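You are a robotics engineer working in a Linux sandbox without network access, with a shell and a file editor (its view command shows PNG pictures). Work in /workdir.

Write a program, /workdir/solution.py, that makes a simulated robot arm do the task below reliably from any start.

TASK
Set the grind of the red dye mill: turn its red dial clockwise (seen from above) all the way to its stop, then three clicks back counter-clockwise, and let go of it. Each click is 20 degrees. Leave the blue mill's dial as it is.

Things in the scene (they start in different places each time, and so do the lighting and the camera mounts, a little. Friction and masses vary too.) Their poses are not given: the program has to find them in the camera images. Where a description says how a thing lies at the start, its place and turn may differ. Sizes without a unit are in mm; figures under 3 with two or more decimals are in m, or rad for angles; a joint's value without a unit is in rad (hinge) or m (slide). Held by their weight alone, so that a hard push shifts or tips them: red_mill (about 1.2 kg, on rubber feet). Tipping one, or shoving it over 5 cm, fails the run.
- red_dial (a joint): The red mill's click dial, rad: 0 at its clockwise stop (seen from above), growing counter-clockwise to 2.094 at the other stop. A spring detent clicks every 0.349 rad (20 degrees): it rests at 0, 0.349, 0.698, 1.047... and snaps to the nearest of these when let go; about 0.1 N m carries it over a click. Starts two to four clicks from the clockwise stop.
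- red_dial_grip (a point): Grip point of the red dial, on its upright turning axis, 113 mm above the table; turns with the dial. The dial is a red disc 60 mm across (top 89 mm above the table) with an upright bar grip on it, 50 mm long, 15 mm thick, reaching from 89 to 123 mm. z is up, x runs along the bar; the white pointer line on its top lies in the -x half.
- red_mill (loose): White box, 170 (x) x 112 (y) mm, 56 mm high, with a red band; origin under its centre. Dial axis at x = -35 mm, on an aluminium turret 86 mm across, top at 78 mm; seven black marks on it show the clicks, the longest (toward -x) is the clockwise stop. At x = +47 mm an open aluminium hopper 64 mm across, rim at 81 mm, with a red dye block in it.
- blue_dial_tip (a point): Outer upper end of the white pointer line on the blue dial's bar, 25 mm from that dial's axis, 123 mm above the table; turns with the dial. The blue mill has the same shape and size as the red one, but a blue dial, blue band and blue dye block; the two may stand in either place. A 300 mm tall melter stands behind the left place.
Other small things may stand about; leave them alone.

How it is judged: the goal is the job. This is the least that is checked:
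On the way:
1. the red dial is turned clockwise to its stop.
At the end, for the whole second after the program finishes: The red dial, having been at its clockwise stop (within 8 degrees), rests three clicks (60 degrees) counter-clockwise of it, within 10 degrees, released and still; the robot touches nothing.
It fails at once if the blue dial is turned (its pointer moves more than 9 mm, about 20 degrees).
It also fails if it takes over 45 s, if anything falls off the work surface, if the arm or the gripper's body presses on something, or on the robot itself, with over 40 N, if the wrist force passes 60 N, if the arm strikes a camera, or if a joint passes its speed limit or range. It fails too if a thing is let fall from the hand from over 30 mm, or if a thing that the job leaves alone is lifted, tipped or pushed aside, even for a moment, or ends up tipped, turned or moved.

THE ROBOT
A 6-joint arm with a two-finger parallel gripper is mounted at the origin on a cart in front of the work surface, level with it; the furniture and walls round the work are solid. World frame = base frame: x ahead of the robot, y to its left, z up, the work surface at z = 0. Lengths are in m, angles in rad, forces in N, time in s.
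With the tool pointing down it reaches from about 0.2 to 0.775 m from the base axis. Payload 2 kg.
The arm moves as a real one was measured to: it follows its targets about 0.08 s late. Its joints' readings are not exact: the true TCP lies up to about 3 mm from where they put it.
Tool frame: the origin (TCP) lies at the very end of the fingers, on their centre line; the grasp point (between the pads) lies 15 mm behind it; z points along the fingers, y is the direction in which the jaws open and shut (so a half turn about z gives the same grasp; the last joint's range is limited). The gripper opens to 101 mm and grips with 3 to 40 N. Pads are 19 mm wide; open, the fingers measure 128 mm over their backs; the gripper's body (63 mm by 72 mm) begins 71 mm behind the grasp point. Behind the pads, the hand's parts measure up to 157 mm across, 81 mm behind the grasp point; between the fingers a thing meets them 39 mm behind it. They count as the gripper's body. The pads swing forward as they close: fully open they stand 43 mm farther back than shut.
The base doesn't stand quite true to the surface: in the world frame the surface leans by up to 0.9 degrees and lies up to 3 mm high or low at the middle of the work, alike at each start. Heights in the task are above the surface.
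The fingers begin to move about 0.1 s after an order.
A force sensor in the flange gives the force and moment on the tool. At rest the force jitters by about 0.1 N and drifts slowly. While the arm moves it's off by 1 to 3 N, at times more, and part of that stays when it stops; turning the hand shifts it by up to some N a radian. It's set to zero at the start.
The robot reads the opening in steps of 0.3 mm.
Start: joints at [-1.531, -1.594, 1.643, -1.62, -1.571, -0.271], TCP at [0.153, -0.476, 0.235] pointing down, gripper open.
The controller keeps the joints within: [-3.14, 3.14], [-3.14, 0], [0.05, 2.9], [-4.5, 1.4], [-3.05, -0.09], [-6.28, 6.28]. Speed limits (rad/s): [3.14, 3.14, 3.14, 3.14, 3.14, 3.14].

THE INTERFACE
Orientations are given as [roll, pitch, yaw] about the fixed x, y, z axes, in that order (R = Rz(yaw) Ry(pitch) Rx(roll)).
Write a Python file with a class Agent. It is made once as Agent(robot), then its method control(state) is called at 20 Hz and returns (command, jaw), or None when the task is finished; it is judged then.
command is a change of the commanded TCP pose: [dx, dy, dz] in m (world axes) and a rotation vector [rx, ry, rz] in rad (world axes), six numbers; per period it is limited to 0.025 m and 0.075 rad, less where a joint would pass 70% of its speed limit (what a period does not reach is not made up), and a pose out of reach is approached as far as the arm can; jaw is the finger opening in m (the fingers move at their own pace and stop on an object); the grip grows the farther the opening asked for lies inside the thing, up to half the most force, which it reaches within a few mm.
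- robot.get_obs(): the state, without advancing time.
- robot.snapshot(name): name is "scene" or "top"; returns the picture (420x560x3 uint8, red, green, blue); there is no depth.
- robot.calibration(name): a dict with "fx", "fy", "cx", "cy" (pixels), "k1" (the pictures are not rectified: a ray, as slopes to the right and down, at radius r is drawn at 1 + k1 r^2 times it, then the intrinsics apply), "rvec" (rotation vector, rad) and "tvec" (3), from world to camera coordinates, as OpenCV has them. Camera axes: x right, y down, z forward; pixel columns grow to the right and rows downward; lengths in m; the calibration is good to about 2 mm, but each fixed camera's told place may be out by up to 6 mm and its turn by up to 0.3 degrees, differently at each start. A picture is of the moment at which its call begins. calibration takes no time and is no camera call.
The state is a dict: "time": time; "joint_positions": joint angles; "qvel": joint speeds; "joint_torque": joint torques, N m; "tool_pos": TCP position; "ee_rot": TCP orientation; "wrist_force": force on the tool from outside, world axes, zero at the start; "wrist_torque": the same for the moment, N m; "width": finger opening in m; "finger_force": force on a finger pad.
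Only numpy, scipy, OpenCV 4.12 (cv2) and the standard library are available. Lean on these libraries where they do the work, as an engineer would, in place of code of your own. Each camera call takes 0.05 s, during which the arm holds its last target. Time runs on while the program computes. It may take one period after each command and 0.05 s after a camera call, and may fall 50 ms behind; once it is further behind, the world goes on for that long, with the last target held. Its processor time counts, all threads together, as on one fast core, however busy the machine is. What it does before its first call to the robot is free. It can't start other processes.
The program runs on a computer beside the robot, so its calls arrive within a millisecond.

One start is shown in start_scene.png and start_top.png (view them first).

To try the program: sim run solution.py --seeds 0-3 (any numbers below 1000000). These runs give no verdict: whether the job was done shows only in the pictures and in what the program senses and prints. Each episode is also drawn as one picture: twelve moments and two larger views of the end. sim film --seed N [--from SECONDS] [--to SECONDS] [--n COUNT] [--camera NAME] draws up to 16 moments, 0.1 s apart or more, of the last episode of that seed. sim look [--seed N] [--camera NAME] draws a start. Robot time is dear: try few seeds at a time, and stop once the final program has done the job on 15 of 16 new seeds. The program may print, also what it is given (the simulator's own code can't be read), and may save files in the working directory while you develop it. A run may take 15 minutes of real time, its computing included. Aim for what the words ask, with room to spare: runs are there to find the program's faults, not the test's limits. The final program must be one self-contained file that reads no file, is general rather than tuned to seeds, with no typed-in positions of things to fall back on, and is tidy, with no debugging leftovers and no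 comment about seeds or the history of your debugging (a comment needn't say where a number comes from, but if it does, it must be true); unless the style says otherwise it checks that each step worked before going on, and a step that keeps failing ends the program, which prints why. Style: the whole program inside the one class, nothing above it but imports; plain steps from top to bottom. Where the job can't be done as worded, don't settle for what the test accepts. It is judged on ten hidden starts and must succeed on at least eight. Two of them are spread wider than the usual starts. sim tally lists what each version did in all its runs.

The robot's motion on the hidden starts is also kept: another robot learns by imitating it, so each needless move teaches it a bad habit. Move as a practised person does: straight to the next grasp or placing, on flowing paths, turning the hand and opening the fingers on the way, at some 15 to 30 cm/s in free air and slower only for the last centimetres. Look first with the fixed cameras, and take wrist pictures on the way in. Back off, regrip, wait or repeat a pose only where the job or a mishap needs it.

View /workdir/start_scene.png

View /workdir/start_top.png

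```bash
cd /workdir; ls -la; sim --help; sim run --help; sim look --help; sim film --help; nproc
```

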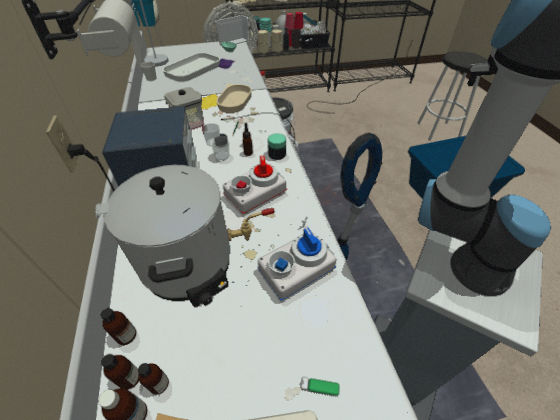

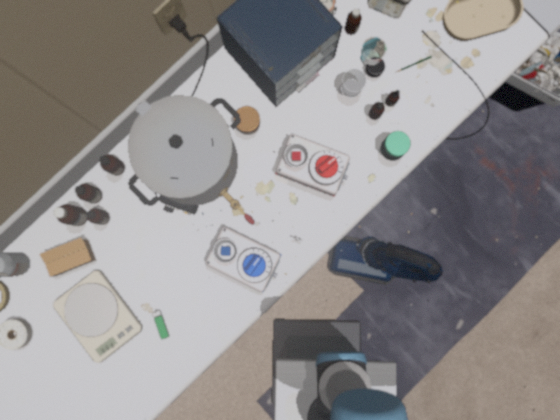

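```text
total 712
drwxr-xr-x  3 agent agent   4096 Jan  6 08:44 .
drwxr-xr-x 23 root  root    4096 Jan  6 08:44 ..
drwxr-xr-x  2 agent agent   4096 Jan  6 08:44 pics
-rw-r--r--  1 agent agent 373236 Jan  1  1970 start_scene.png
-rw-r--r--  1 agent agent 337844 Jan  1  1970 start_top.png
usage: sim [-h] {run,look,film,tally} ...

positional arguments:
  {run,look,film,tally}

options:
  -h, --help            show this help message and exit
usage: sim run [-h] [--seeds SEEDS] [--film] program

positional arguments:
  program

options:
  -h, --help     show this help message and exit
  --seeds SEEDS
  --film
usage: sim look [-h] [--seed SEED] [--camera CAMERA]

options:
  -h, --help       show this help message and exit
  --seed SEED
  --camera CAMERA
usage: sim film [-h] [--seed SEED] [--from START] [--to STOP] [--n N]
                [--camera CAMERA]

options:
  -h, --help       show this help message and exit
  --seed SEED
  --from START
  --to STOP
  --n N
  --camera CAMERA
4
```

```bash
cd /workdir; mkdir -p data; cat > probe.py <<'E'
import numpy as np, cv2, pickle, glob, time
class Agent:
    def __init__(s, robot):
        d={'obs':robot.get_obs()}
        for n in ('scene','top'):
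            d[n]=robot.snapshot(n); d[n+'_cal']=robot.calibration(n)
        print(d['obs'],d['scene_cal'],d['top_cal'])
        pickle.dump(d,open('/workdir/data/p_%d.pkl'%time.time_ns(),'wb'))
    def control(s,st): return None
E
time sim run probe.py --seeds 0-3; ls data pics; time sim look --seed 5; ls pics
```

```text
seed 0: ran (1.4 s)
  peaks (forces smoothed over 0.04 s; joint_speed as a share of its limit): {'wrist_N': 0.03, 'joint_speed': 0.0}
  printed:
    {'time': 0.0, 'joint_positions': array([-1.531296, -1.5939  ,  1.6434  , -1.6203  , -1.5708  , -0.271308]), 'qvel': array([ 0.00086208, -0.00042573, -0.00168594, -0.00049437, -0.0016218 ,
           -0.00017562]), 'joint_torque': array([ 2.72903928e-01, -2.18949711e+01, -2.24760180e+01, -2.42622665e+00,
            1.98171737e-03,  1.72050048e-02]), 'tool_pos': array([ 0.15291672, -0.47603552,  0.23499387]), 'ee_rot': array([ 3.14158813e+00, -2.55445470e-06, -1.25998800e+00]), 'wrist_force': array([0., 0., 0.]), 'wrist_torque': array([-8.06386705e-05, -1.13461186e-03,  6.86338511e-04]), 'finger_force': 0.0, 'width': 0.10082} {'fx': 316.897903120796, 'fy': 316.897903120796, 'cx': 283.90505160165253, 'cy': 210.6583064175088, 'k1': -0.03467064636752619, 'rvec': array([ 0.66004786, -2.66626907,  1.07760122]), 'tvec': array([0.49514948, 0.13500014, 0.83878088])} {'fx': 533.228512250914, 'fy': 533.228512250914, 'cx': 279.46105514547816, 'cy': 225.551743896975, 'k1': 0.00982590465390538, 'rvec': array([ 2.20523462, -2.19872726,  0.06369676]), 'tvec': array([0.17342637, 0.51978832, 1.39044837])}
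seed 1: ran (1.4 s)
  peaks (forces smoothed over 0.04 s; joint_speed as a share of its limit): {'wrist_N': 0.03, 'joint_speed': 0.0}
  printed:
    {'time': 0.0, 'joint_positions': array([-1.531296, -1.5939  ,  1.6434  , -1.6203  , -1.5708  , -0.271296]), 'qvel': array([-1.92890995e-04,  3.17952005e-04, -1.46092857e-03,  7.70716243e-05,
            1.31385974e-03,  1.15551018e-03]), 'joint_torque': array([  0.28222746, -21.95135046, -22.45473846,  -2.41984162,
             0.04949238,   0.04004512]), 'tool_pos': array([ 0.15291672, -0.47603552,  0.23499387]), 'ee_rot': array([ 3.14158813e+00, -2.55450898e-06, -1.26000000e+00]), 'wrist_force': array([0., 0., 0.]), 'wrist_torque': array([0.0131508 , 0.00876669, 0.00495536]), 'finger_force': 0.0, 'width': 0.10082} {'fx': 316.897903120796, 'fy': 316.897903120796, 'cx': 283.90505160165253, 'cy': 210.6583064175088, 'k1': -0.03467064636752619, 'rvec': array([ 0.75224437, -2.6355431 ,  1.06431251]), 'tvec': array([0.53971469, 0.15655885, 0.82825231])} {'fx': 533.228512250914, 'fy': 533.228512250914, 'cx': 279.46105514547816, 'cy': 225.551743896975, 'k1': 0.00982590465390538, 'rvec': array([ 2.19564819, -2.23798947,  0.04249383]), 'tvec': array([0.16611348, 0.48152522, 1.39914509])}
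seed 2: ran (1.4 s)
  peaks (forces smoothed over 0.04 s; joint_speed as a share of its limit): {'wrist_N': 0.03, 'joint_speed': 0.0}
  printed:
    {'time': 0.0, 'joint_positions': array([-1.531296, -1.5939  ,  1.6434  , -1.6203  , -1.5708  , -0.271296]), 'qvel': array([-0.00038314, -0.00063454,  0.00081196,  0.000691  ,  0.00057465,
           -0.00129739]), 'joint_torque': array([ 2.73058382e-01, -2.19892493e+01, -2.24776982e+01, -2.42708376e+00,
            5.88297976e-03, -3.09633351e-02]), 'tool_pos': array([ 0.15291672, -0.47603552,  0.23499387]), 'ee_rot': array([ 3.14158813e+00, -2.55450898e-06, -1.26000000e+00]), 'wrist_force': array([0., 0., 0.]), 'wrist_torque': array([-0.00020188,  0.00191052,  0.00144071]), 'finger_force': 0.0, 'width': 0.10082} {'fx': 316.897903120796, 'fy': 316.897903120796, 'cx': 283.90505160165253, 'cy': 210.6583064175088, 'k1': -0.03467064636752619, 'rvec': array([ 0.7342522 , -2.6514917 ,  1.06909426]), 'tvec': array([0.50045284, 0.1574455 , 0.83768006])} {'fx': 533.228512250914, 'fy': 533.228512250914, 'cx': 279.46105514547816, 'cy': 225.551743896975, 'k1': 0.00982590465390538, 'rvec': array([ 2.16818043, -2.23274745,  0.05581335]), 'tvec': array([0.17741522, 0.49840528, 1.41597904])}
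seed 3: ran (1.4 s)
  peaks (forces smoothed over 0.04 s; joint_speed as a share of its limit): {'wrist_N': 0.03, 'joint_speed': 0.0}
  printed:
    {'time': 0.0, 'joint_positions': array([-1.531296, -1.5939  ,  1.6434  , -1.6203  , -1.5708  , -0.271296]), 'qvel': array([-6.34375424e-04,  8.11264064e-04,  8.77242164e-06,  9.94678818e-04,
           -6.51125279e-04, -9.39129635e-04]), 'joint_torque': array([ 2.37073332e-01, -2.20529231e+01, -2.24873843e+01, -2.37884805e+00,
            2.61716713e-02, -6.15853881e-03]), 'tool_pos': array([ 0.15291672, -0.47603552,  0.23499387]), 'ee_rot': array([ 3.14158813e+00, -2.55450898e-06, -1.26000000e+00]), 'wrist_force': array([0., 0., 0.]), 'wrist_torque': array([-0.01035289,  0.00162155,  0.00789227]), 'finger_force': 0.0, 'width': 0.10082} {'fx': 316.897903120796, 'fy': 316.897903120796, 'cx': 283.90505160165253, 'cy': 210.6583064175088, 'k1': -0.03467064636752619, 'rvec': array([ 0.76899724, -2.6482077 ,  1.07161365]), 'tvec': array([0.51285768, 0.16769138, 0.8432834 ])} {'fx': 533.228512250914, 'fy': 533.228512250914, 'cx': 279.46105514547816, 'cy': 225.551743896975, 'k1': 0.00982590465390538, 'rvec': array([ 2.19476557, -2.22221405,  0.0410173 ]), 'tvec': array([0.16785652, 0.49595235, 1.41753132])}
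4 run
data:
p_1799225158774274157.pkl
p_1799225158920530865.pkl
p_1799225159042155619.pkl
p_1799225159114528592.pkl

pics:
picture: /workdir/pics/look_1.png
look_1.png

real	0m20.623s
user	0m0.045s
sys	0m0.013s

real	0m6.131s
user	0m0.029s
sys	0m0.016s
```

```bash
cd /workdir; cat > view.py <<'E'
import pickle,glob,cv2,numpy as np
fs=sorted(glob.glob('data/p_*.pkl'))
rows=[]
for f in fs:
    d=pickle.load(open(f,'rb'))
    rows.append(np.hstack([d['scene'],d['top']]))
    for n in ('scene','top'):
        c=d[n+'_cal'];R=cv2.Rodrigues(c['rvec'])[0];print(n,-R.T@c['tvec'])
cv2.imwrite('pics/all.png',np.vstack(rows)[...,::-1])
E
python3 view.py; python3 -c "import matplotlib; print(1)"
```

View /workdir/pics/all.png

View /workdir/pics/look_1.png

```text
scene [0.21822504 0.67816113 0.70305037]
top [0.45185093 0.17803986 1.40755097]
scene [0.20204267 0.65975445 0.7006099 ]
top [0.45209427 0.1887684  1.41194211]
scene [0.20698714 0.67124004 0.71334663]
top [0.45347821 0.17029284 1.43139703]
scene [0.19741566 0.65952805 0.70922481]
top [0.43825046 0.1707627  1.43654351]
Traceback (most recent call last):
  File "<string>", line 1, in <module>
    import matplotlib; print(1)
    ^^^^^^^^^^^^^^^^^
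ModuleNotFoundError: No module named 'matplotlib'
```

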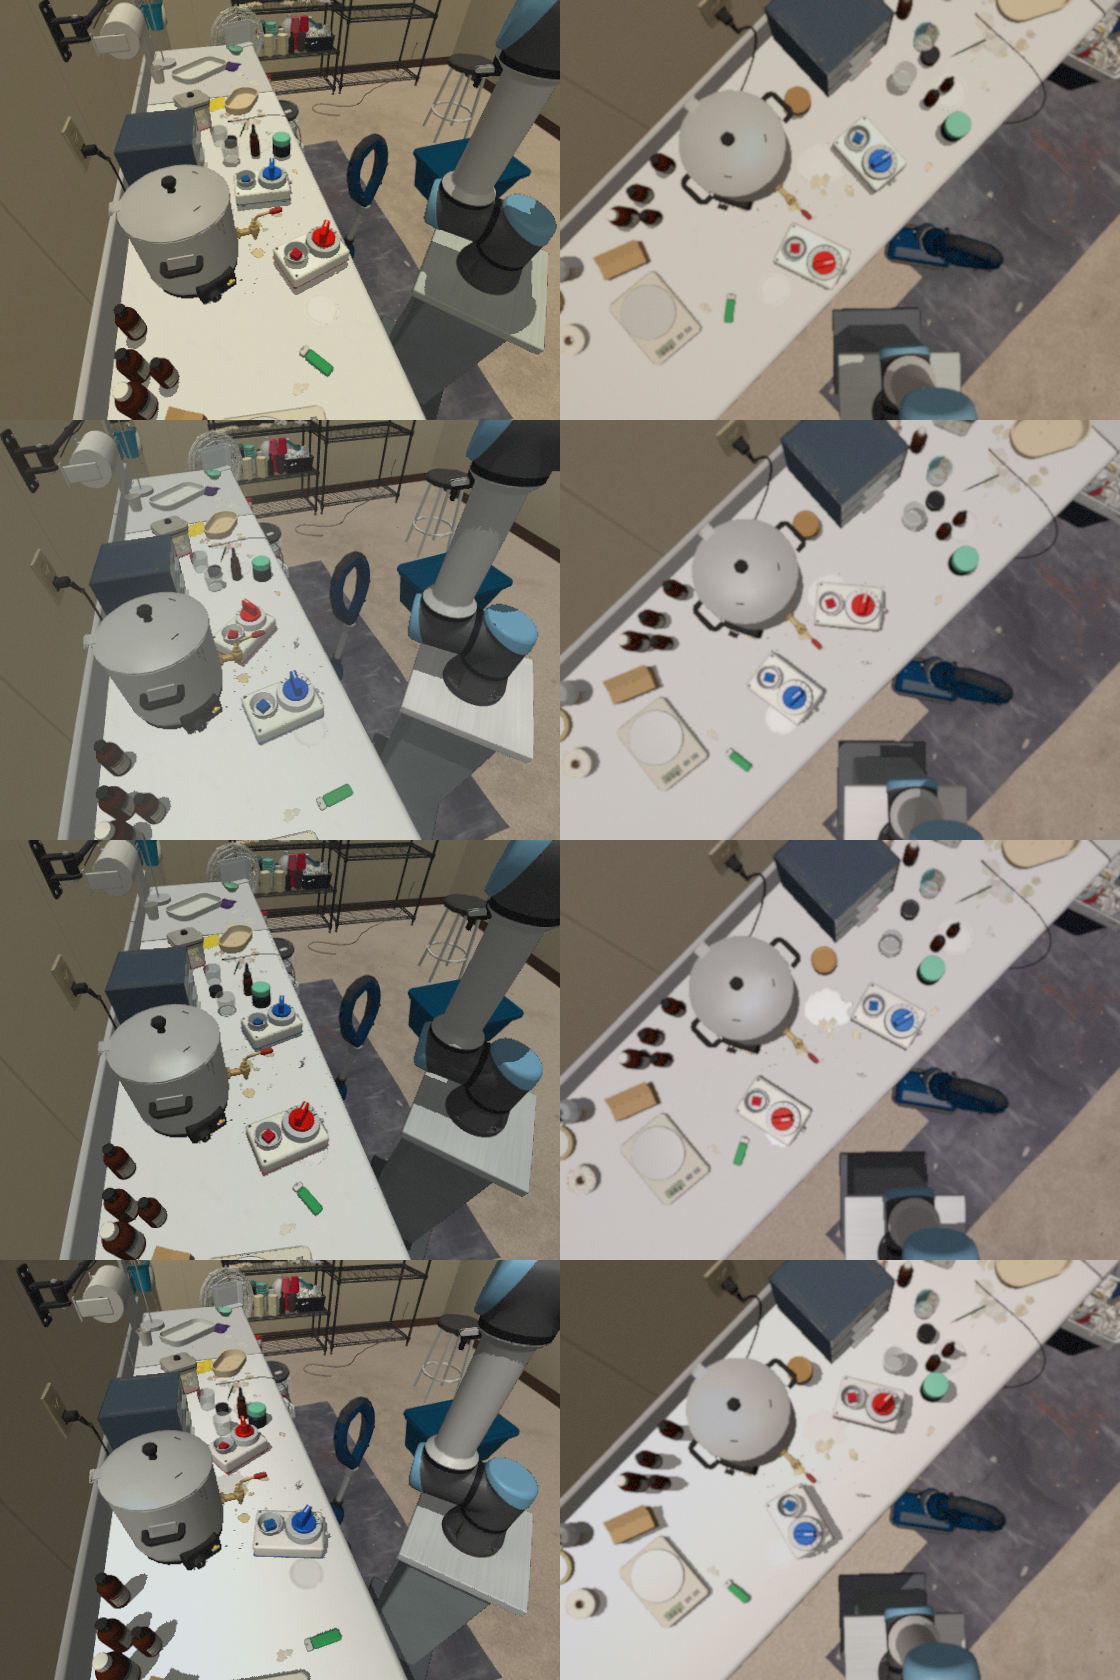

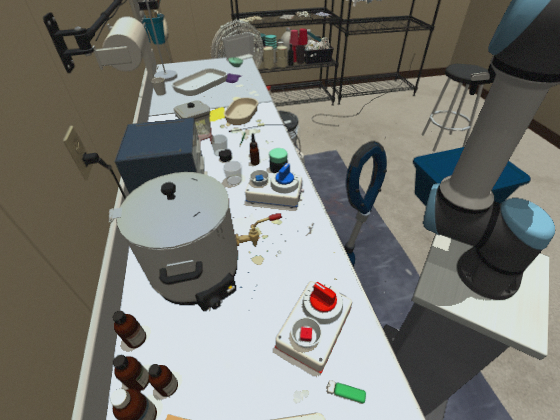

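```bash
cd /workdir; cat > zoom.py <<'E'
import pickle,glob,cv2,numpy as np
fs=sorted(glob.glob('data/p_*.pkl'))
def proj(c,P):
    K=np.array([[c['fx'],0,c['cx']],[0,c['fy'],c['cy']],[0,0,1]])
    return cv2.projectPoints(np.array(P,float).reshape(-1,3),c['rvec'],c['tvec'],K,np.array([c['k1'],0,0,0]))[0].reshape(-1,2)
def ray(c,p):
    K=np.array([[c['fx'],0,c['cx']],[0,c['fy'],c['cy']],[0,0,1]])
    u=cv2.undistortPoints(np.array([[p]],float),K,np.array([c['k1'],0,0,0]))[0,0]
    R=cv2.Rodrigues(c['rvec'])[0];d=R.T@np.r_[u,1];return -R.T@c['tvec'],d/np.linalg.norm(d)
def tri(d,a,b):
    o1,d1=ray(d['scene_cal'],a);o2,d2=ray(d['top_cal'],b)
    t=np.linalg.lstsq(np.c_[d1,-d2],o2-o1,rcond=None)[0];return o1+t[0]*d1,o2+t[1]*d2
if __name__=='__main__':
  rows=[]
  for f,p in zip(fs,[(263,262),(304,185),(223,279),(323,144)]):
    d=pickle.load(open(f,'rb'))
    o,r=ray(d['top_cal'],p);P=o+r*(0.095-o[2])/r[2];print(P)
    row=[]
    for n in ('scene','top'):
        q=proj(d[n+'_cal'],P)[0].round().astype(int)
        row.append(cv2.resize(d[n][q[1]-30:q[1]+30,q[0]-45:q[0]+45],None,fx=7,fy=7,interpolation=cv2.INTER_NEAREST))
    rows.append(np.hstack(row))
  cv2.imwrite('pics/all.png',np.vstack(rows)[...,::-1])
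  d=pickle.load(open(fs[0],'rb'))
  print('vac',tri(d,(377,137),(438,260)),'knob',tri(d,(170,183),(167,138)),'tap',tri(d,(276,211),(246,214)),'green',tri(d,(282,139),(398,125)),'bottle',tri(d,(254,128),(392,83)))
E
python3 zoom.py
```

View /workdir/pics/all.png

```text
[0.39369093 0.20042416 0.095     ]
[0.61626023 0.11513194 0.095     ]
[0.36344856 0.30489313 0.095     ]
[0.70331149 0.04670685 0.095     ]
vac (array([ 0.41768454, -0.2051694 ,  0.14966226]), array([ 0.39283705, -0.21305235,  0.15328934])) knob (array([0.6630637 , 0.39054486, 0.2849092 ]), array([0.66671278, 0.39415924, 0.28630513])) tap (array([0.51066388, 0.23780556, 0.15304256]), array([0.50981213, 0.23731785, 0.15298017])) green (array([ 0.73445929, -0.14743696,  0.06290343]), array([ 0.73300782, -0.14826504,  0.06280089])) bottle (array([ 0.84108953, -0.12627853,  0.08429183]), array([ 0.83454067, -0.13068331,  0.0834261 ]))
```

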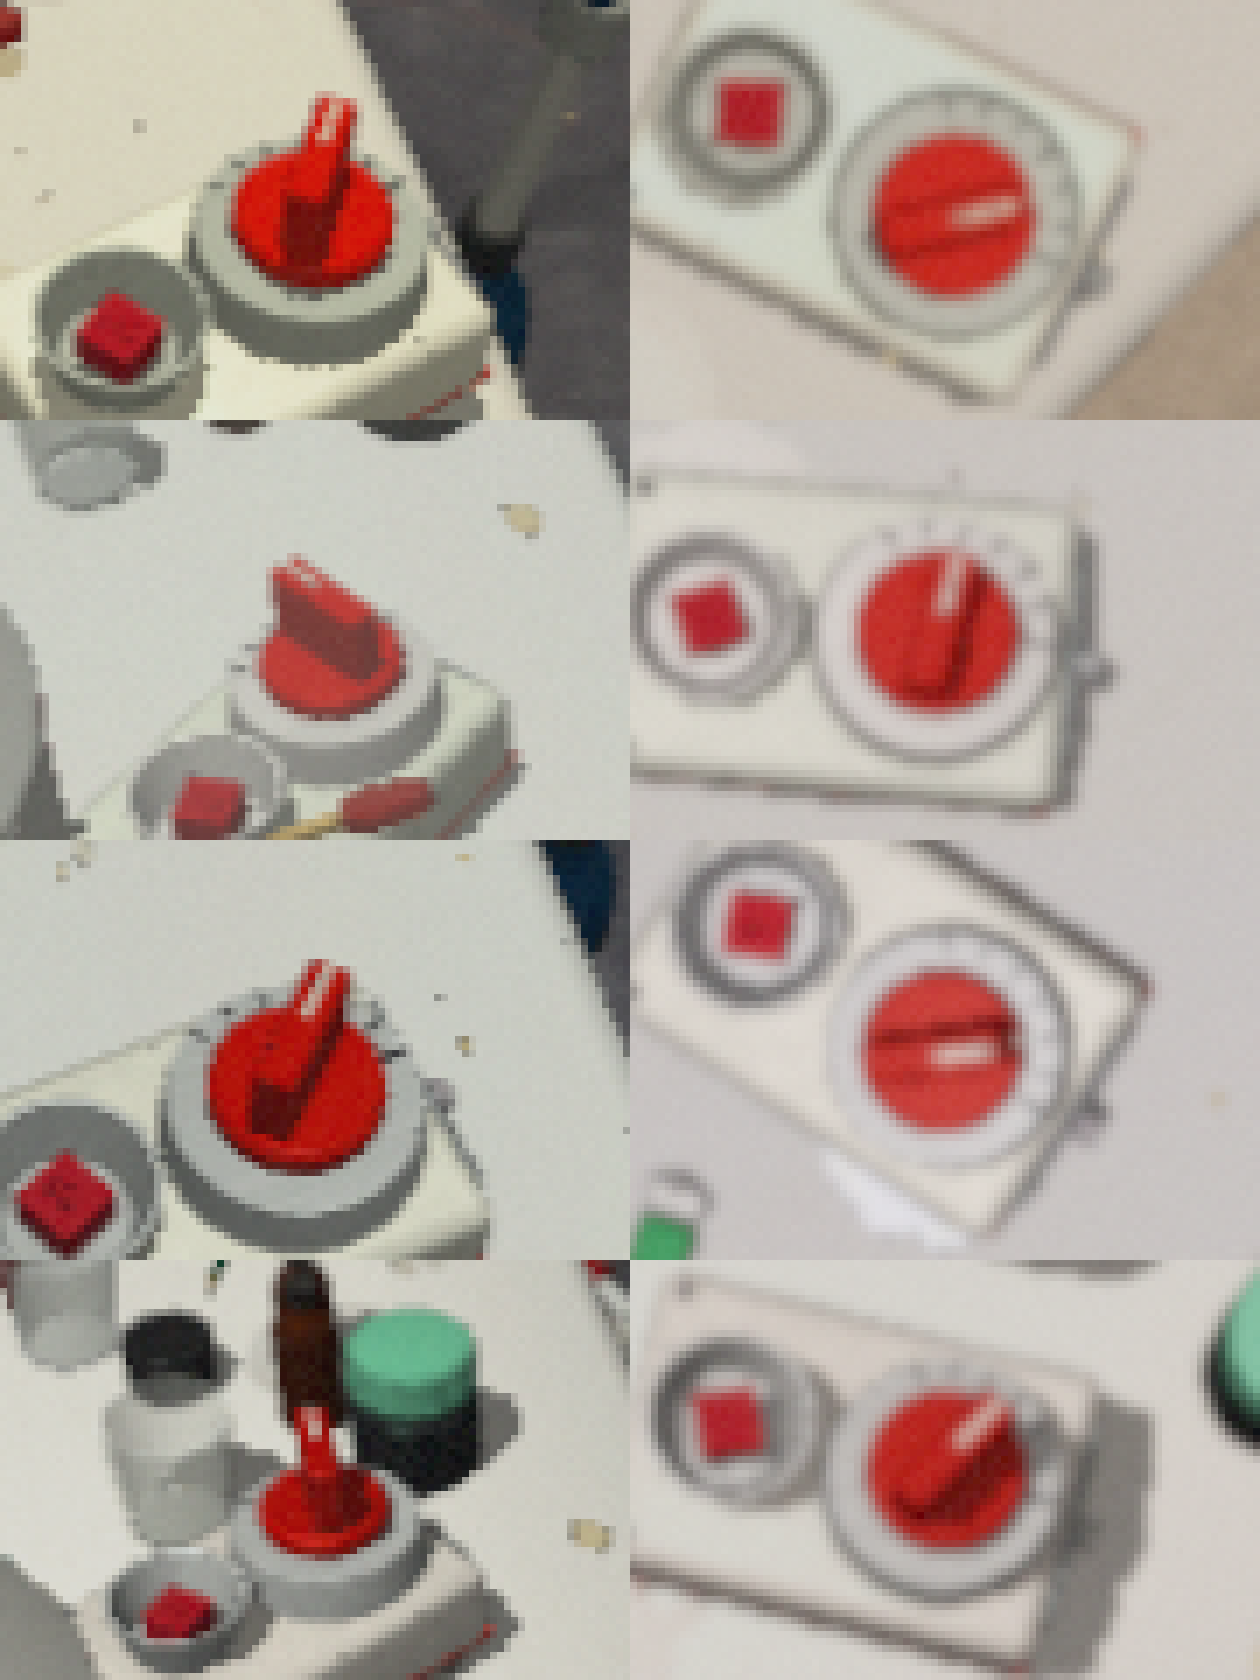

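```bash
cd /workdir; sed -i '/print(d/d' probe.py; sim run probe.py --seeds 4-11 | tail -1
cat > per.py <<'E'
import numpy as np, cv2
from scipy.optimize import least_squares
class P:
    DISC_RADIUS=0.030; DISC_BOTTOM=0.079; DISC_TOP=0.089; BAR_TOP=0.123; BAR_LENGTH=0.05; BAR_THICKNESS=0.015
    HOPPER_DISTANCE=0.082; BLOCK_HEIGHT=0.075
    @staticmethod
    def lens(cal):
        return (np.array([[cal['fx'],0,cal['cx']],[0,cal['fy'],cal['cy']],[0,0,1.]]), np.array([cal['k1'],0,0,0.]))
    def project(self,cal,pts):
        return cv2.projectPoints(np.asarray(pts,float).reshape(-1,3),cal['rvec'],cal['tvec'],*self.lens(cal))[0].reshape(-1,2)
    def on_plane(self,cal,px,z):
        s=cv2.undistortPoints(np.asarray(px,float).reshape(-1,1,2),*self.lens(cal)).reshape(-1,2)
        R=cv2.Rodrigues(cal['rvec'])[0]; eye=-R.T@cal['tvec']; rays=np.c_[s,np.ones(len(s))]@R
        return (eye+rays*((z-eye[2])/rays[:,2:]))[:,:2]
    @staticmethod
    def redness(im):
        r,g,b=cv2.split(im.astype(np.float32))
        return (r-np.maximum(g,b))/(r+10)
    def blobs(self,im,cal):
        n,lab,st,cen=cv2.connectedComponentsWithStats((self.redness(im)>0.4).astype(np.uint8))
        out=[]
        for i in range(1,n):
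            if st[i,4]<20: continue
            pts=self.on_plane(cal,np.argwhere(lab==i)[:,::-1],self.DISC_TOP).astype(np.float32)
            c,s,_=cv2.minAreaRect(pts*1000)
            out.append((np.round(c),np.round(s),st[i,4],im[lab==i].mean(0).round()))
        return out
if __name__=='__main__':
    import pickle,glob
    p=P();rows=[]
    for f in sorted(glob.glob('data/p_*.pkl')):
        d=pickle.load(open(f,'rb'));print(f)
        bl=p.blobs(d['top'],d['top_cal'])
        for b in bl: print('  ',*b)
        c=min(bl,key=lambda b:abs(b[1]-58).sum())[0]/1000
        row=[]
        for n in ('scene','top'):
            q=p.project(d[n+'_cal'],[*c,.1])[0].round().astype(int)
            r=d[n][q[1]-25:q[1]+25,q[0]-25:q[0]+25]
            row+=[r,cv2.cvtColor((np.clip(p.redness(r),0,1)*255).astype(np.uint8),cv2.COLOR_GRAY2RGB)]
        rows.append(np.hstack(row))
    im=np.hstack([np.vstack(rows[:6]),np.vstack(rows[6:12])])
    cv2.imwrite('pics/all.png',cv2.resize(im,None,fx=4,fy=4,interpolation=0)[...,::-1])
E
python3 per.py
```

View /workdir/pics/all.png

```text
8 run
data/p_1799225158774274157.pkl
   [1021.  -11.] [26. 33.] 55 [42. 17. 10.]
   [ 900. -462.] [13. 34.] 57 [103.  38.  38.]
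   [ 827. -114.] [18. 22.] 36 [33. 10.  4.]
   [794. -73.] [21. 28.] 67 [33. 10.  5.]
   [645. 592.] [36. 32.] 132 [45. 16.  6.]
   [572. 651.] [31. 34.] 126 [48. 17.  7.]
   [514. 684.] [45. 40.] 167 [47. 16.  7.]
   [514. 619.] [34. 27.] 97 [46. 15.  7.]
   [513. 242.] [26.  9.] 38 [147.  62.  54.]
   [429. 269.] [20. 20.] 71 [171.  49.  53.]
   [392. 198.] [54. 52.] 385 [188.  50.  41.]
data/p_1799225158920530865.pkl
   [1034.  -20.] [24. 23.] 41 [50. 22. 11.]
   [ 905. -469.] [12. 35.] 56 [114.  44.  45.]
   [ 837. -123.] [18. 23.] 46 [49. 19.  8.]
   [801. -83.] [23. 30.] 75 [47. 18.  8.]
   [654. 585.] [31. 35.] 107 [40. 15.  7.]
   [617. 119.] [52. 55.] 366 [179.  49.  44.]
   [622. 200.] [20. 20.] 66 [173.  52.  59.]
   [582. 645.] [31. 32.] 97 [42. 15.  7.]
   [524. 686.] [36. 40.] 132 [42. 16.  8.]
   [522. 618.] [30. 28.] 79 [42. 16.  8.]
   [521. 233.] [26.  7.] 38 [155.  67.  61.]
data/p_1799225159042155619.pkl
   [ 909. -482.] [13. 34.] 55 [111.  41.  44.]
   [ 834. -128.] [17. 22.] 41 [43. 16.  6.]
   [800. -88.] [23. 26.] 66 [45. 16.  7.]
   [648. 581.] [31. 33.] 113 [45. 17.  9.]
   [576. 638.] [32. 32.] 107 [45. 17.  8.]
   [519. 675.] [43. 39.] 146 [45. 17.  8.]
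   [516. 609.] [34. 28.] 80 [45. 17.  8.]
   [516. 229.] [27.  7.] 36 [151.  64.  59.]
   [409. 373.] [20. 20.] 66 [180.  54.  63.]
   [364. 307.] [53. 53.] 351 [184.  62.  58.]
data/p_1799225159114528592.pkl
   [1031.  -18.] [25. 34.] 56 [47. 20. 11.]
   [ 908. -477.] [12. 32.] 52 [102.  37.  38.]
   [ 837. -124.] [19. 21.] 46 [51. 20. 10.]
   [804. -81.] [23. 28.] 72 [48. 18.  8.]
   [725. 126.] [23. 21.] 75 [169.  50.  57.]
   [706.  46.] [56. 54.] 371 [159.  41.  36.]
   [655. 590.] [31. 31.] 88 [36. 12.  6.]
   [581. 646.] [33. 32.] 95 [35. 12.  6.]
   [524. 687.] [37. 39.] 111 [34. 12.  6.]
   [522. 236.] [25.  7.] 33 [154.  67.  63.]
   [520. 618.] [36. 29.] 73 [33. 11.  6.]
data/p_1799225259254901703.pkl
   [1030.  -23.] [24. 25.] 49 [49. 22. 12.]
   [ 896. -475.] [13. 34.] 56 [117.  42.  42.]
   [ 828. -123.] [18. 21.] 46 [45. 15.  8.]
   [795. -83.] [22. 27.] 60 [47. 16.  7.]
   [648. 584.] [35. 33.] 130 [51. 18.  8.]
   [576. 642.] [30. 34.] 124 [51. 18.  7.]
   [519. 680.] [41. 40.] 160 [51. 17.  8.]
   [517. 234.] [25.  7.] 32 [140.  61.  61.]
   [516. 613.] [35. 28.] 99 [51. 19. 10.]
   [325. 334.] [53. 52.] 361 [187.  64.  58.]
   [323. 412.] [19. 21.] 69 [193.  59.  68.]
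data/p_1799225262224063508.pkl
   [1023.  -20.] [25. 16.] 37 [50. 22. 12.]
   [ 896. -469.] [12. 33.] 53 [117.  42.  44.]
   [ 824. -121.] [18. 19.] 45 [49. 19.  9.]
   [791. -80.] [24. 26.] 73 [45. 16.  7.]
   [666.  95.] [20. 20.] 68 [191.  56.  66.]
   [648.  15.] [52. 53.] 376 [189.  60.  55.]
   [645. 586.] [35. 33.] 124 [48. 17.  7.]
   [573. 643.] [31. 33.] 120 [49. 17.  7.]
   [517. 685.] [37. 40.] 151 [49. 17.  8.]
   [512. 235.] [26.  9.] 39 [140.  61.  60.]
   [514. 617.] [24. 28.] 84 [49. 18.  8.]
data/p_1799225262260460683.pkl
   [ 908. -485.] [12. 33.] 53 [100.  35.  37.]
   [591. -20.] [52. 54.] 346 [174.  77.  76.]
   [601.  64.] [18. 18.] 57 [182.  77.  84.]
   [520. 688.] [26. 38.] 59 [54. 25. 19.]
data/p_1799225262983284464.pkl
   [1036.  -21.] [25. 28.] 52 [40. 16.  8.]
   [ 911. -467.] [13. 35.] 56 [97. 34. 36.]
   [ 835. -120.] [18. 22.] 39 [37. 11.  5.]
   [803. -79.] [23. 30.] 67 [36. 11.  5.]
   [650. 585.] [42. 33.] 128 [39. 13.  6.]
   [578. 645.] [33. 32.] 122 [39. 12.  5.]
   [520. 683.] [41. 40.] 169 [40. 13.  6.]
   [518. 616.] [29. 28.] 90 [40. 12.  6.]
   [519. 233.] [26.  7.] 38 [131.  55.  53.]
   [408. 444.] [20. 21.] 73 [171.  49.  57.]
   [384. 368.] [54. 54.] 392 [177.  59.  54.]
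data/p_1799225269325460766.pkl
   [1024.  -22.] [26. 41.] 84 [44. 19. 11.]
   [ 898. -474.] [13. 35.] 56 [122.  45.  44.]
   [ 831. -127.] [18. 22.] 51 [48. 16.  8.]
   [798. -85.] [23. 30.] 74 [48. 16.  7.]
   [649. 587.] [35. 33.] 124 [49. 17.  8.]
   [592.   8.] [53. 51.] 353 [192.  62.  54.]
   [601.  90.] [19. 19.] 61 [195.  56.  65.]
   [575. 642.] [33. 33.] 127 [48. 16.  7.]
   [519. 684.] [36. 40.] 160 [49. 16.  7.]
   [517. 232.] [27.  7.] 35 [140.  61.  61.]
   [516. 615.] [27. 29.] 91 [48. 17.  8.]
data/p_1799225273917053919.pkl
   [1025.  -18.] [24. 39.] 71 [47. 21. 12.]
   [ 902. -471.] [13. 34.] 51 [124.  45.  46.]
   [ 830. -120.] [19. 20.] 44 [44. 17.  8.]
   [799. -80.] [22. 29.] 64 [44. 16.  8.]
   [641.  97.] [18. 18.] 56 [179.  69.  72.]
   [592.  33.] [54. 51.] 336 [181.  69.  64.]
   [516. 236.] [23.  5.] 25 [157.  86.  80.]
data/p_1799225274341091631.pkl
   [1042.  -16.] [29. 15.] 38 [42. 18. 11.]
   [1018.  -15.] [12. 19.] 22 [25.  7.  4.]
   [ 904. -476.] [14. 33.] 58 [98. 36. 37.]
   [ 839. -122.] [18. 16.] 34 [40. 15.  7.]
   [805. -81.] [22. 29.] 68 [37. 11.  5.]
   [656. 585.] [42. 32.] 116 [41. 14.  6.]
   [583. 645.] [32. 32.] 109 [43. 14.  7.]
   [528. 687.] [36. 40.] 137 [46. 16.  7.]
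   [526. 619.] [26. 29.] 76 [47. 16.  7.]
   [525. 236.] [27.  7.] 36 [143.  62.  60.]
   [438. 418.] [18. 20.] 69 [185.  55.  63.]
   [413. 345.] [53. 53.] 355 [176.  54.  50.]
data/p_1799225275304346664.pkl
   [1021.  -20.] [36. 18.] 41 [43. 18.  9.]
   [ 891. -470.] [13. 32.] 53 [90. 33. 34.]
   [ 824. -123.] [18. 25.] 43 [42. 15.  6.]
   [790. -84.] [22. 29.] 67 [40. 15.  8.]
   [641. 586.] [36. 32.] 102 [36. 12.  6.]
   [568. 641.] [33. 33.] 103 [37. 12.  6.]
   [547. 164.] [22. 22.] 78 [165.  49.  56.]
   [530.  83.] [52. 52.] 367 [155.  40.  35.]
   [512. 684.] [34. 40.] 132 [38. 12.  6.]
   [508. 611.] [34. 30.] 81 [36. 13.  6.]
   [510. 233.] [28.  7.] 38 [151.  63.  59.]
```

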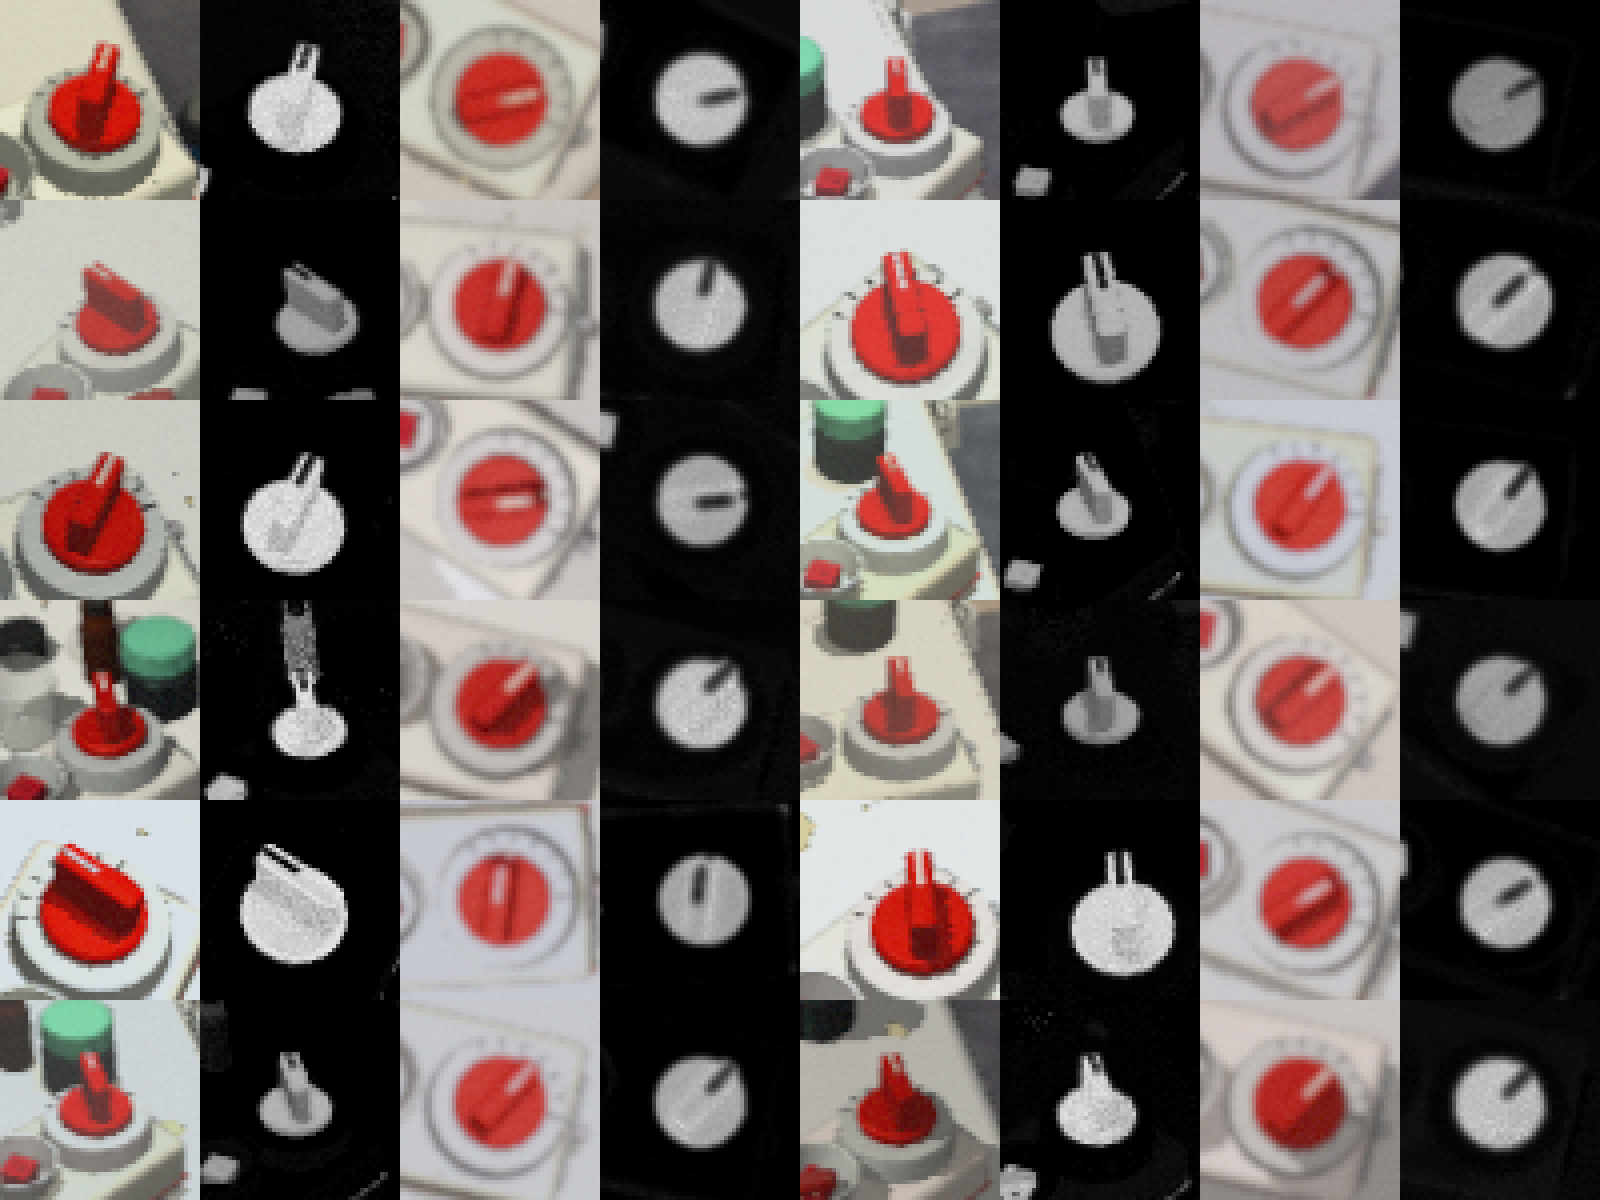

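```bash
cd /workdir; cat > solution.py <<'E'
import cv2
import numpy as np
from scipy.optimize import least_squares
from scipy.spatial.transform import Rotation


class Agent:
    """Sets the red mill's dial: clockwise to its stop, then three clicks back."""

    # The mill (m, rad).
    DISC_RADIUS, DISC_BOTTOM, DISC_TOP = 0.030, 0.079, 0.089
    BAR_LENGTH, BAR_THICKNESS, BAR_TOP = 0.050, 0.015, 0.123
    HOPPER_DISTANCE, BLOCK_HEIGHT = 0.082, 0.075
    CLICK = np.radians(20)

    # ------------------------------------------------------------------ seeing

    @staticmethod
    def lens(cal):
        matrix = np.array([[cal["fx"], 0, cal["cx"]], [0, cal["fy"], cal["cy"]], [0, 0, 1]])
        return matrix, np.array([cal["k1"], 0, 0, 0])

    def project(self, cal, points):
        """Pixels of world points."""
        points = np.asarray(points, float).reshape(-1, 3)
        return cv2.projectPoints(points, cal["rvec"], cal["tvec"], *self.lens(cal))[0][:, 0]

    def on_plane(self, cal, pixels, height):
        """World x, y at which the rays of these pixels reach the given height."""
        slopes = cv2.undistortPoints(np.asarray(pixels, float).reshape(-1, 1, 2), *self.lens(cal))
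        rotation = cv2.Rodrigues(cal["rvec"])[0]
        eye = -rotation.T @ cal["tvec"]
        rays = np.c_[slopes[:, 0], np.ones(len(slopes))] @ rotation
        return eye[:2] + rays[:, :2] * (height - eye[2]) / rays[:, 2:]

    def look(self, camera):
        """A picture as a map of redness (about 0 for grey), with its calibration."""
        red, green, blue = cv2.split(self.robot.snapshot(camera).astype(np.float32))
        redness = np.maximum(red - np.maximum(green, blue) - 10, 0) / (red + 30)
        return redness, self.robot.calibration(camera)

    def find_mill(self, redness, cal):
        """Rough dial centre and the heading of the stop: a red disc with a red block beside it."""
        count, labels, stats, centres = cv2.connectedComponentsWithStats(np.uint8(redness > 0.22))
        discs, blocks = [], []
        for label in np.flatnonzero(stats[1:, cv2.CC_STAT_AREA] > 20) + 1:
            pixels = np.argwhere(labels == label)[:, ::-1]
            outline = np.float32(1000 * self.on_plane(cal, pixels, self.DISC_TOP))
            centre, sides, _ = cv2.minAreaRect(outline)
            if 45 < min(sides) and max(sides) < 72:
                discs.append(np.array(centre) / 1000)
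            elif 13 < min(sides) and max(sides) < 32:
                blocks.append(self.on_plane(cal, centres[label], self.BLOCK_HEIGHT)[0])
        pairs = [(abs(np.linalg.norm(disc - block) - self.HOPPER_DISTANCE), disc, block)
                 for disc in discs for block in blocks]
        miss, disc, block = min(pairs, key=lambda pair: pair[0], default=(np.inf, None, None))
        return (disc, block) if miss < 0.012 else None

    def draw_dial(self, cal, pose, corner, size):
        """The red parts of a dial at pose (x, y, pointer heading), in a square of the picture."""
        angles = np.linspace(0, 2 * np.pi, 24, endpoint=False)
        ring = self.DISC_RADIUS * np.c_[np.cos(angles), np.sin(angles)]
        square = np.array([[-1, -1], [1, -1], [1, 1], [-1, 1]]) / 2
        bar = square * [self.BAR_LENGTH, self.BAR_THICKNESS]
        pointer = square * [0.021, 0.0045] + [0.0135, 0]
        cos, sin = np.cos(pose[2]), np.sin(pose[2])
        fine = 8
        canvas = np.zeros((size * fine, size * fine), np.uint8)
        for outline, heights, shade in ((ring, (self.DISC_BOTTOM, self.DISC_TOP), 255),
                                        (bar, (self.DISC_TOP, self.BAR_TOP), 255),
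                                        (pointer, (self.BAR_TOP,), 0)):
            outline = outline @ [[cos, sin], [-sin, cos]] + pose[:2]
            points = np.vstack([np.c_[outline, np.full(len(outline), z)] for z in heights])
            pixels = (self.project(cal, points) - corner + 0.5) * fine - 0.5
            cv2.fillConvexPoly(canvas, cv2.convexHull(np.int32(16 * pixels)), shade, shift=4)
        drawing = cv2.resize(canvas, (size, size), interpolation=cv2.INTER_AREA)
        return cv2.GaussianBlur(np.float32(drawing) / 255, (0, 0), 1.0)

    def fit_dial(self, redness, cal, centre, headings):
        """Fits the drawn dial to a picture; returns its pose and the match (1 is perfect)."""
        size, slack = 56, 10
        corner = np.int32(self.project(cal, [*centre, 0.1])[0]) - size // 2
        redness = cv2.GaussianBlur(redness, (0, 0), 0.7)

        def cut(corner, size):
            return cv2.getRectSubPix(redness, (size, size), tuple(corner + (size - 1) / 2))

        wide = cut(corner - slack, size + 2 * slack)
        trials = []
        for heading in headings:
            drawing = self.draw_dial(cal, np.r_[centre, heading], corner, size)
            _, match, _, at = cv2.minMaxLoc(cv2.matchTemplate(wide, drawing, cv2.TM_CCOEFF_NORMED))
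            trials.append((match, heading, at))
        _, heading, at = max(trials)
        shift = np.array(at) - slack
        centre = self.on_plane(cal, self.project(cal, [*centre, 0.1]) + shift, 0.1)[0]
        corner = corner + shift
        seen = cut(corner, size)
        start = np.r_[centre, heading]
        drawing = self.draw_dial(cal, start, corner, size)
        near = cv2.dilate(drawing, np.ones((5, 5))) > 0.3
        seen = np.minimum(seen / np.percentile(seen[drawing > 0.95], 30), 1)[near]

        def misfit(pose):
            return self.draw_dial(cal, pose, corner, size)[near] - seen

        def slopes(pose):
            steps = np.diag([0.001, 0.001, 0.05])
            return np.transpose([(misfit(pose + s) - misfit(pose - s)) / (2 * s.sum()) for s in steps])

        fit = least_squares(misfit, start, slopes, x_scale="jac", loss="soft_l1", f_scale=0.2,
                            ftol=1e-3, max_nfev=8)
        return fit.x, np.corrcoef(fit.fun + seen, seen)[0, 1]
E
cat > tp.py <<'E'
import pickle,glob,time,numpy as np,cv2
from solution import Agent
np.set_printoptions(precision=1,suppress=True)
class R:
    def __init__(s,d): s.d=d
    def snapshot(s,n): return s.d[n]
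    def calibration(s,n): return s.d[n+'_cal']
D=[]
for f in sorted(glob.glob('data/p_*.pkl')):
    a=Agent.__new__(Agent);a.robot=R(pickle.load(open(f,'rb')));t=time.process_time()
    top=a.look('top');sc=a.look('scene')
    disc,block=a.find_mill(*top);v=disc-block;h=np.arctan2(v[1],v[0])
    p,m=a.fit_dial(*top,disc,h+a.CLICK*np.arange(7))
    q,n=a.fit_dial(*sc,p[:2],[p[2]])
    v=p[:2]-block;h=np.arctan2(v[1],v[0])
    D.append((q-p)[:2]*1e3)
    print(p[:2]*1e3,(q-p)[:2]*1e3,'dist %.1f h %.1f dial top %.1f scene %.1f m %.3f %.3f t %.3f'%(np.hypot(*v)*1e3,np.degrees(h),np.degrees(p[2]-h),np.degrees(q[2]-h),m,n,time.process_time()-t))
print(np.mean(D,0),np.std(D,0))
E
python3 tp.py
```

```text
[392.4 198.5] [ 6.  -4.7] dist 81.0 h -117.4 dial top 40.4 scene 44.8 m 0.972 0.972 t 0.201
[617.6 118.5] [-8.1 -2.3] dist 81.4 h -94.5 dial top 81.3 scene 71.9 m 0.963 0.979 t 0.197
[363.8 308.5] [1.6 5.2] dist 80.5 h -124.1 dial top 40.2 scene 45.0 m 0.958 0.966 t 0.216
[706.5  46.2] [-10.3   9.1] dist 81.7 h -105.4 dial top 61.9 scene 55.5 m 0.971 0.955 t 0.240
[324.1 334.2] [ 4.1 -1.9] dist 80.9 h -88.9 dial top 81.0 scene 82.0 m 0.954 0.964 t 0.170
[649.4  14.3] [ 8.7 -5.6] dist 81.7 h -104.0 dial top 60.2 scene 56.4 m 0.958 0.961 t 0.236
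[590.5 -19.5] [ 6.5 -0.6] dist 82.8 h -98.6 dial top 41.7 scene 36.0 m 0.973 0.976 t 0.136
[383.9 369.3] [-5.   2.5] dist 80.7 h -106.5 dial top 61.9 scene 59.3 m 0.964 0.937 t 0.208
[592.3   7.5] [ 8.6 -3.4] dist 82.4 h -97.6 dial top 59.9 scene 53.1 m 0.962 0.965 t 0.180
[593.5  31.3] [ 0.8 -2.5] dist 82.1 h -127.5 dial top 81.9 scene 77.2 m 0.964 0.974 t 0.230
[411.8 345.4] [-10.8   0.3] dist 80.1 h -110.0 dial top 54.1 scene 52.7 m 0.955 0.964 t 0.196
[531.   83.2] [ 5.1 -0.6] dist 81.4 h -101.9 dial top 59.0 scene 53.6 m 0.966 0.974 t 0.205
[ 0.6 -0.4] [7. 4.]
```

```bash
cd /workdir; cat > tv.py <<'E'
exec(open('tp.py').read().split('D=[]')[0])
rows=[]
for f in sorted(glob.glob('data/p_*.pkl'))[:12]:
    a=Agent.__new__(Agent);a.robot=R(pickle.load(open(f,'rb')))
    top=a.look('top');sc=a.look('scene')
    disc,block=a.find_mill(*top);v=disc-block;h=np.arctan2(v[1],v[0])
    p,m=a.fit_dial(*top,disc,h+a.CLICK*np.arange(7))
    q,n=a.fit_dial(*sc,p[:2],[p[2]])
    row=[]
    for (red,cal),x in ((top,p),(sc,q)):
        c=np.int32(a.project(cal,[*x[:2],.1])[0])-22
        dr=a.draw_dial(cal,x,c,44);s=cv2.GaussianBlur(red,(0,0),.7)[c[1]:c[1]+44,c[0]:c[0]+44]
        s=np.minimum(s/np.percentile(s[dr>.95],30),1)
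        row+=[s,.5+(s-dr)]
    rows.append(np.hstack(row))
im=np.hstack([np.vstack(rows[:6]),np.vstack(rows[6:12])])
cv2.imwrite('pics/all.png',cv2.resize(np.uint8(np.clip(im,0,1)*255),None,fx=4,fy=4,interpolation=0))
E
python3 tv.py
```

View /workdir/pics/all.png

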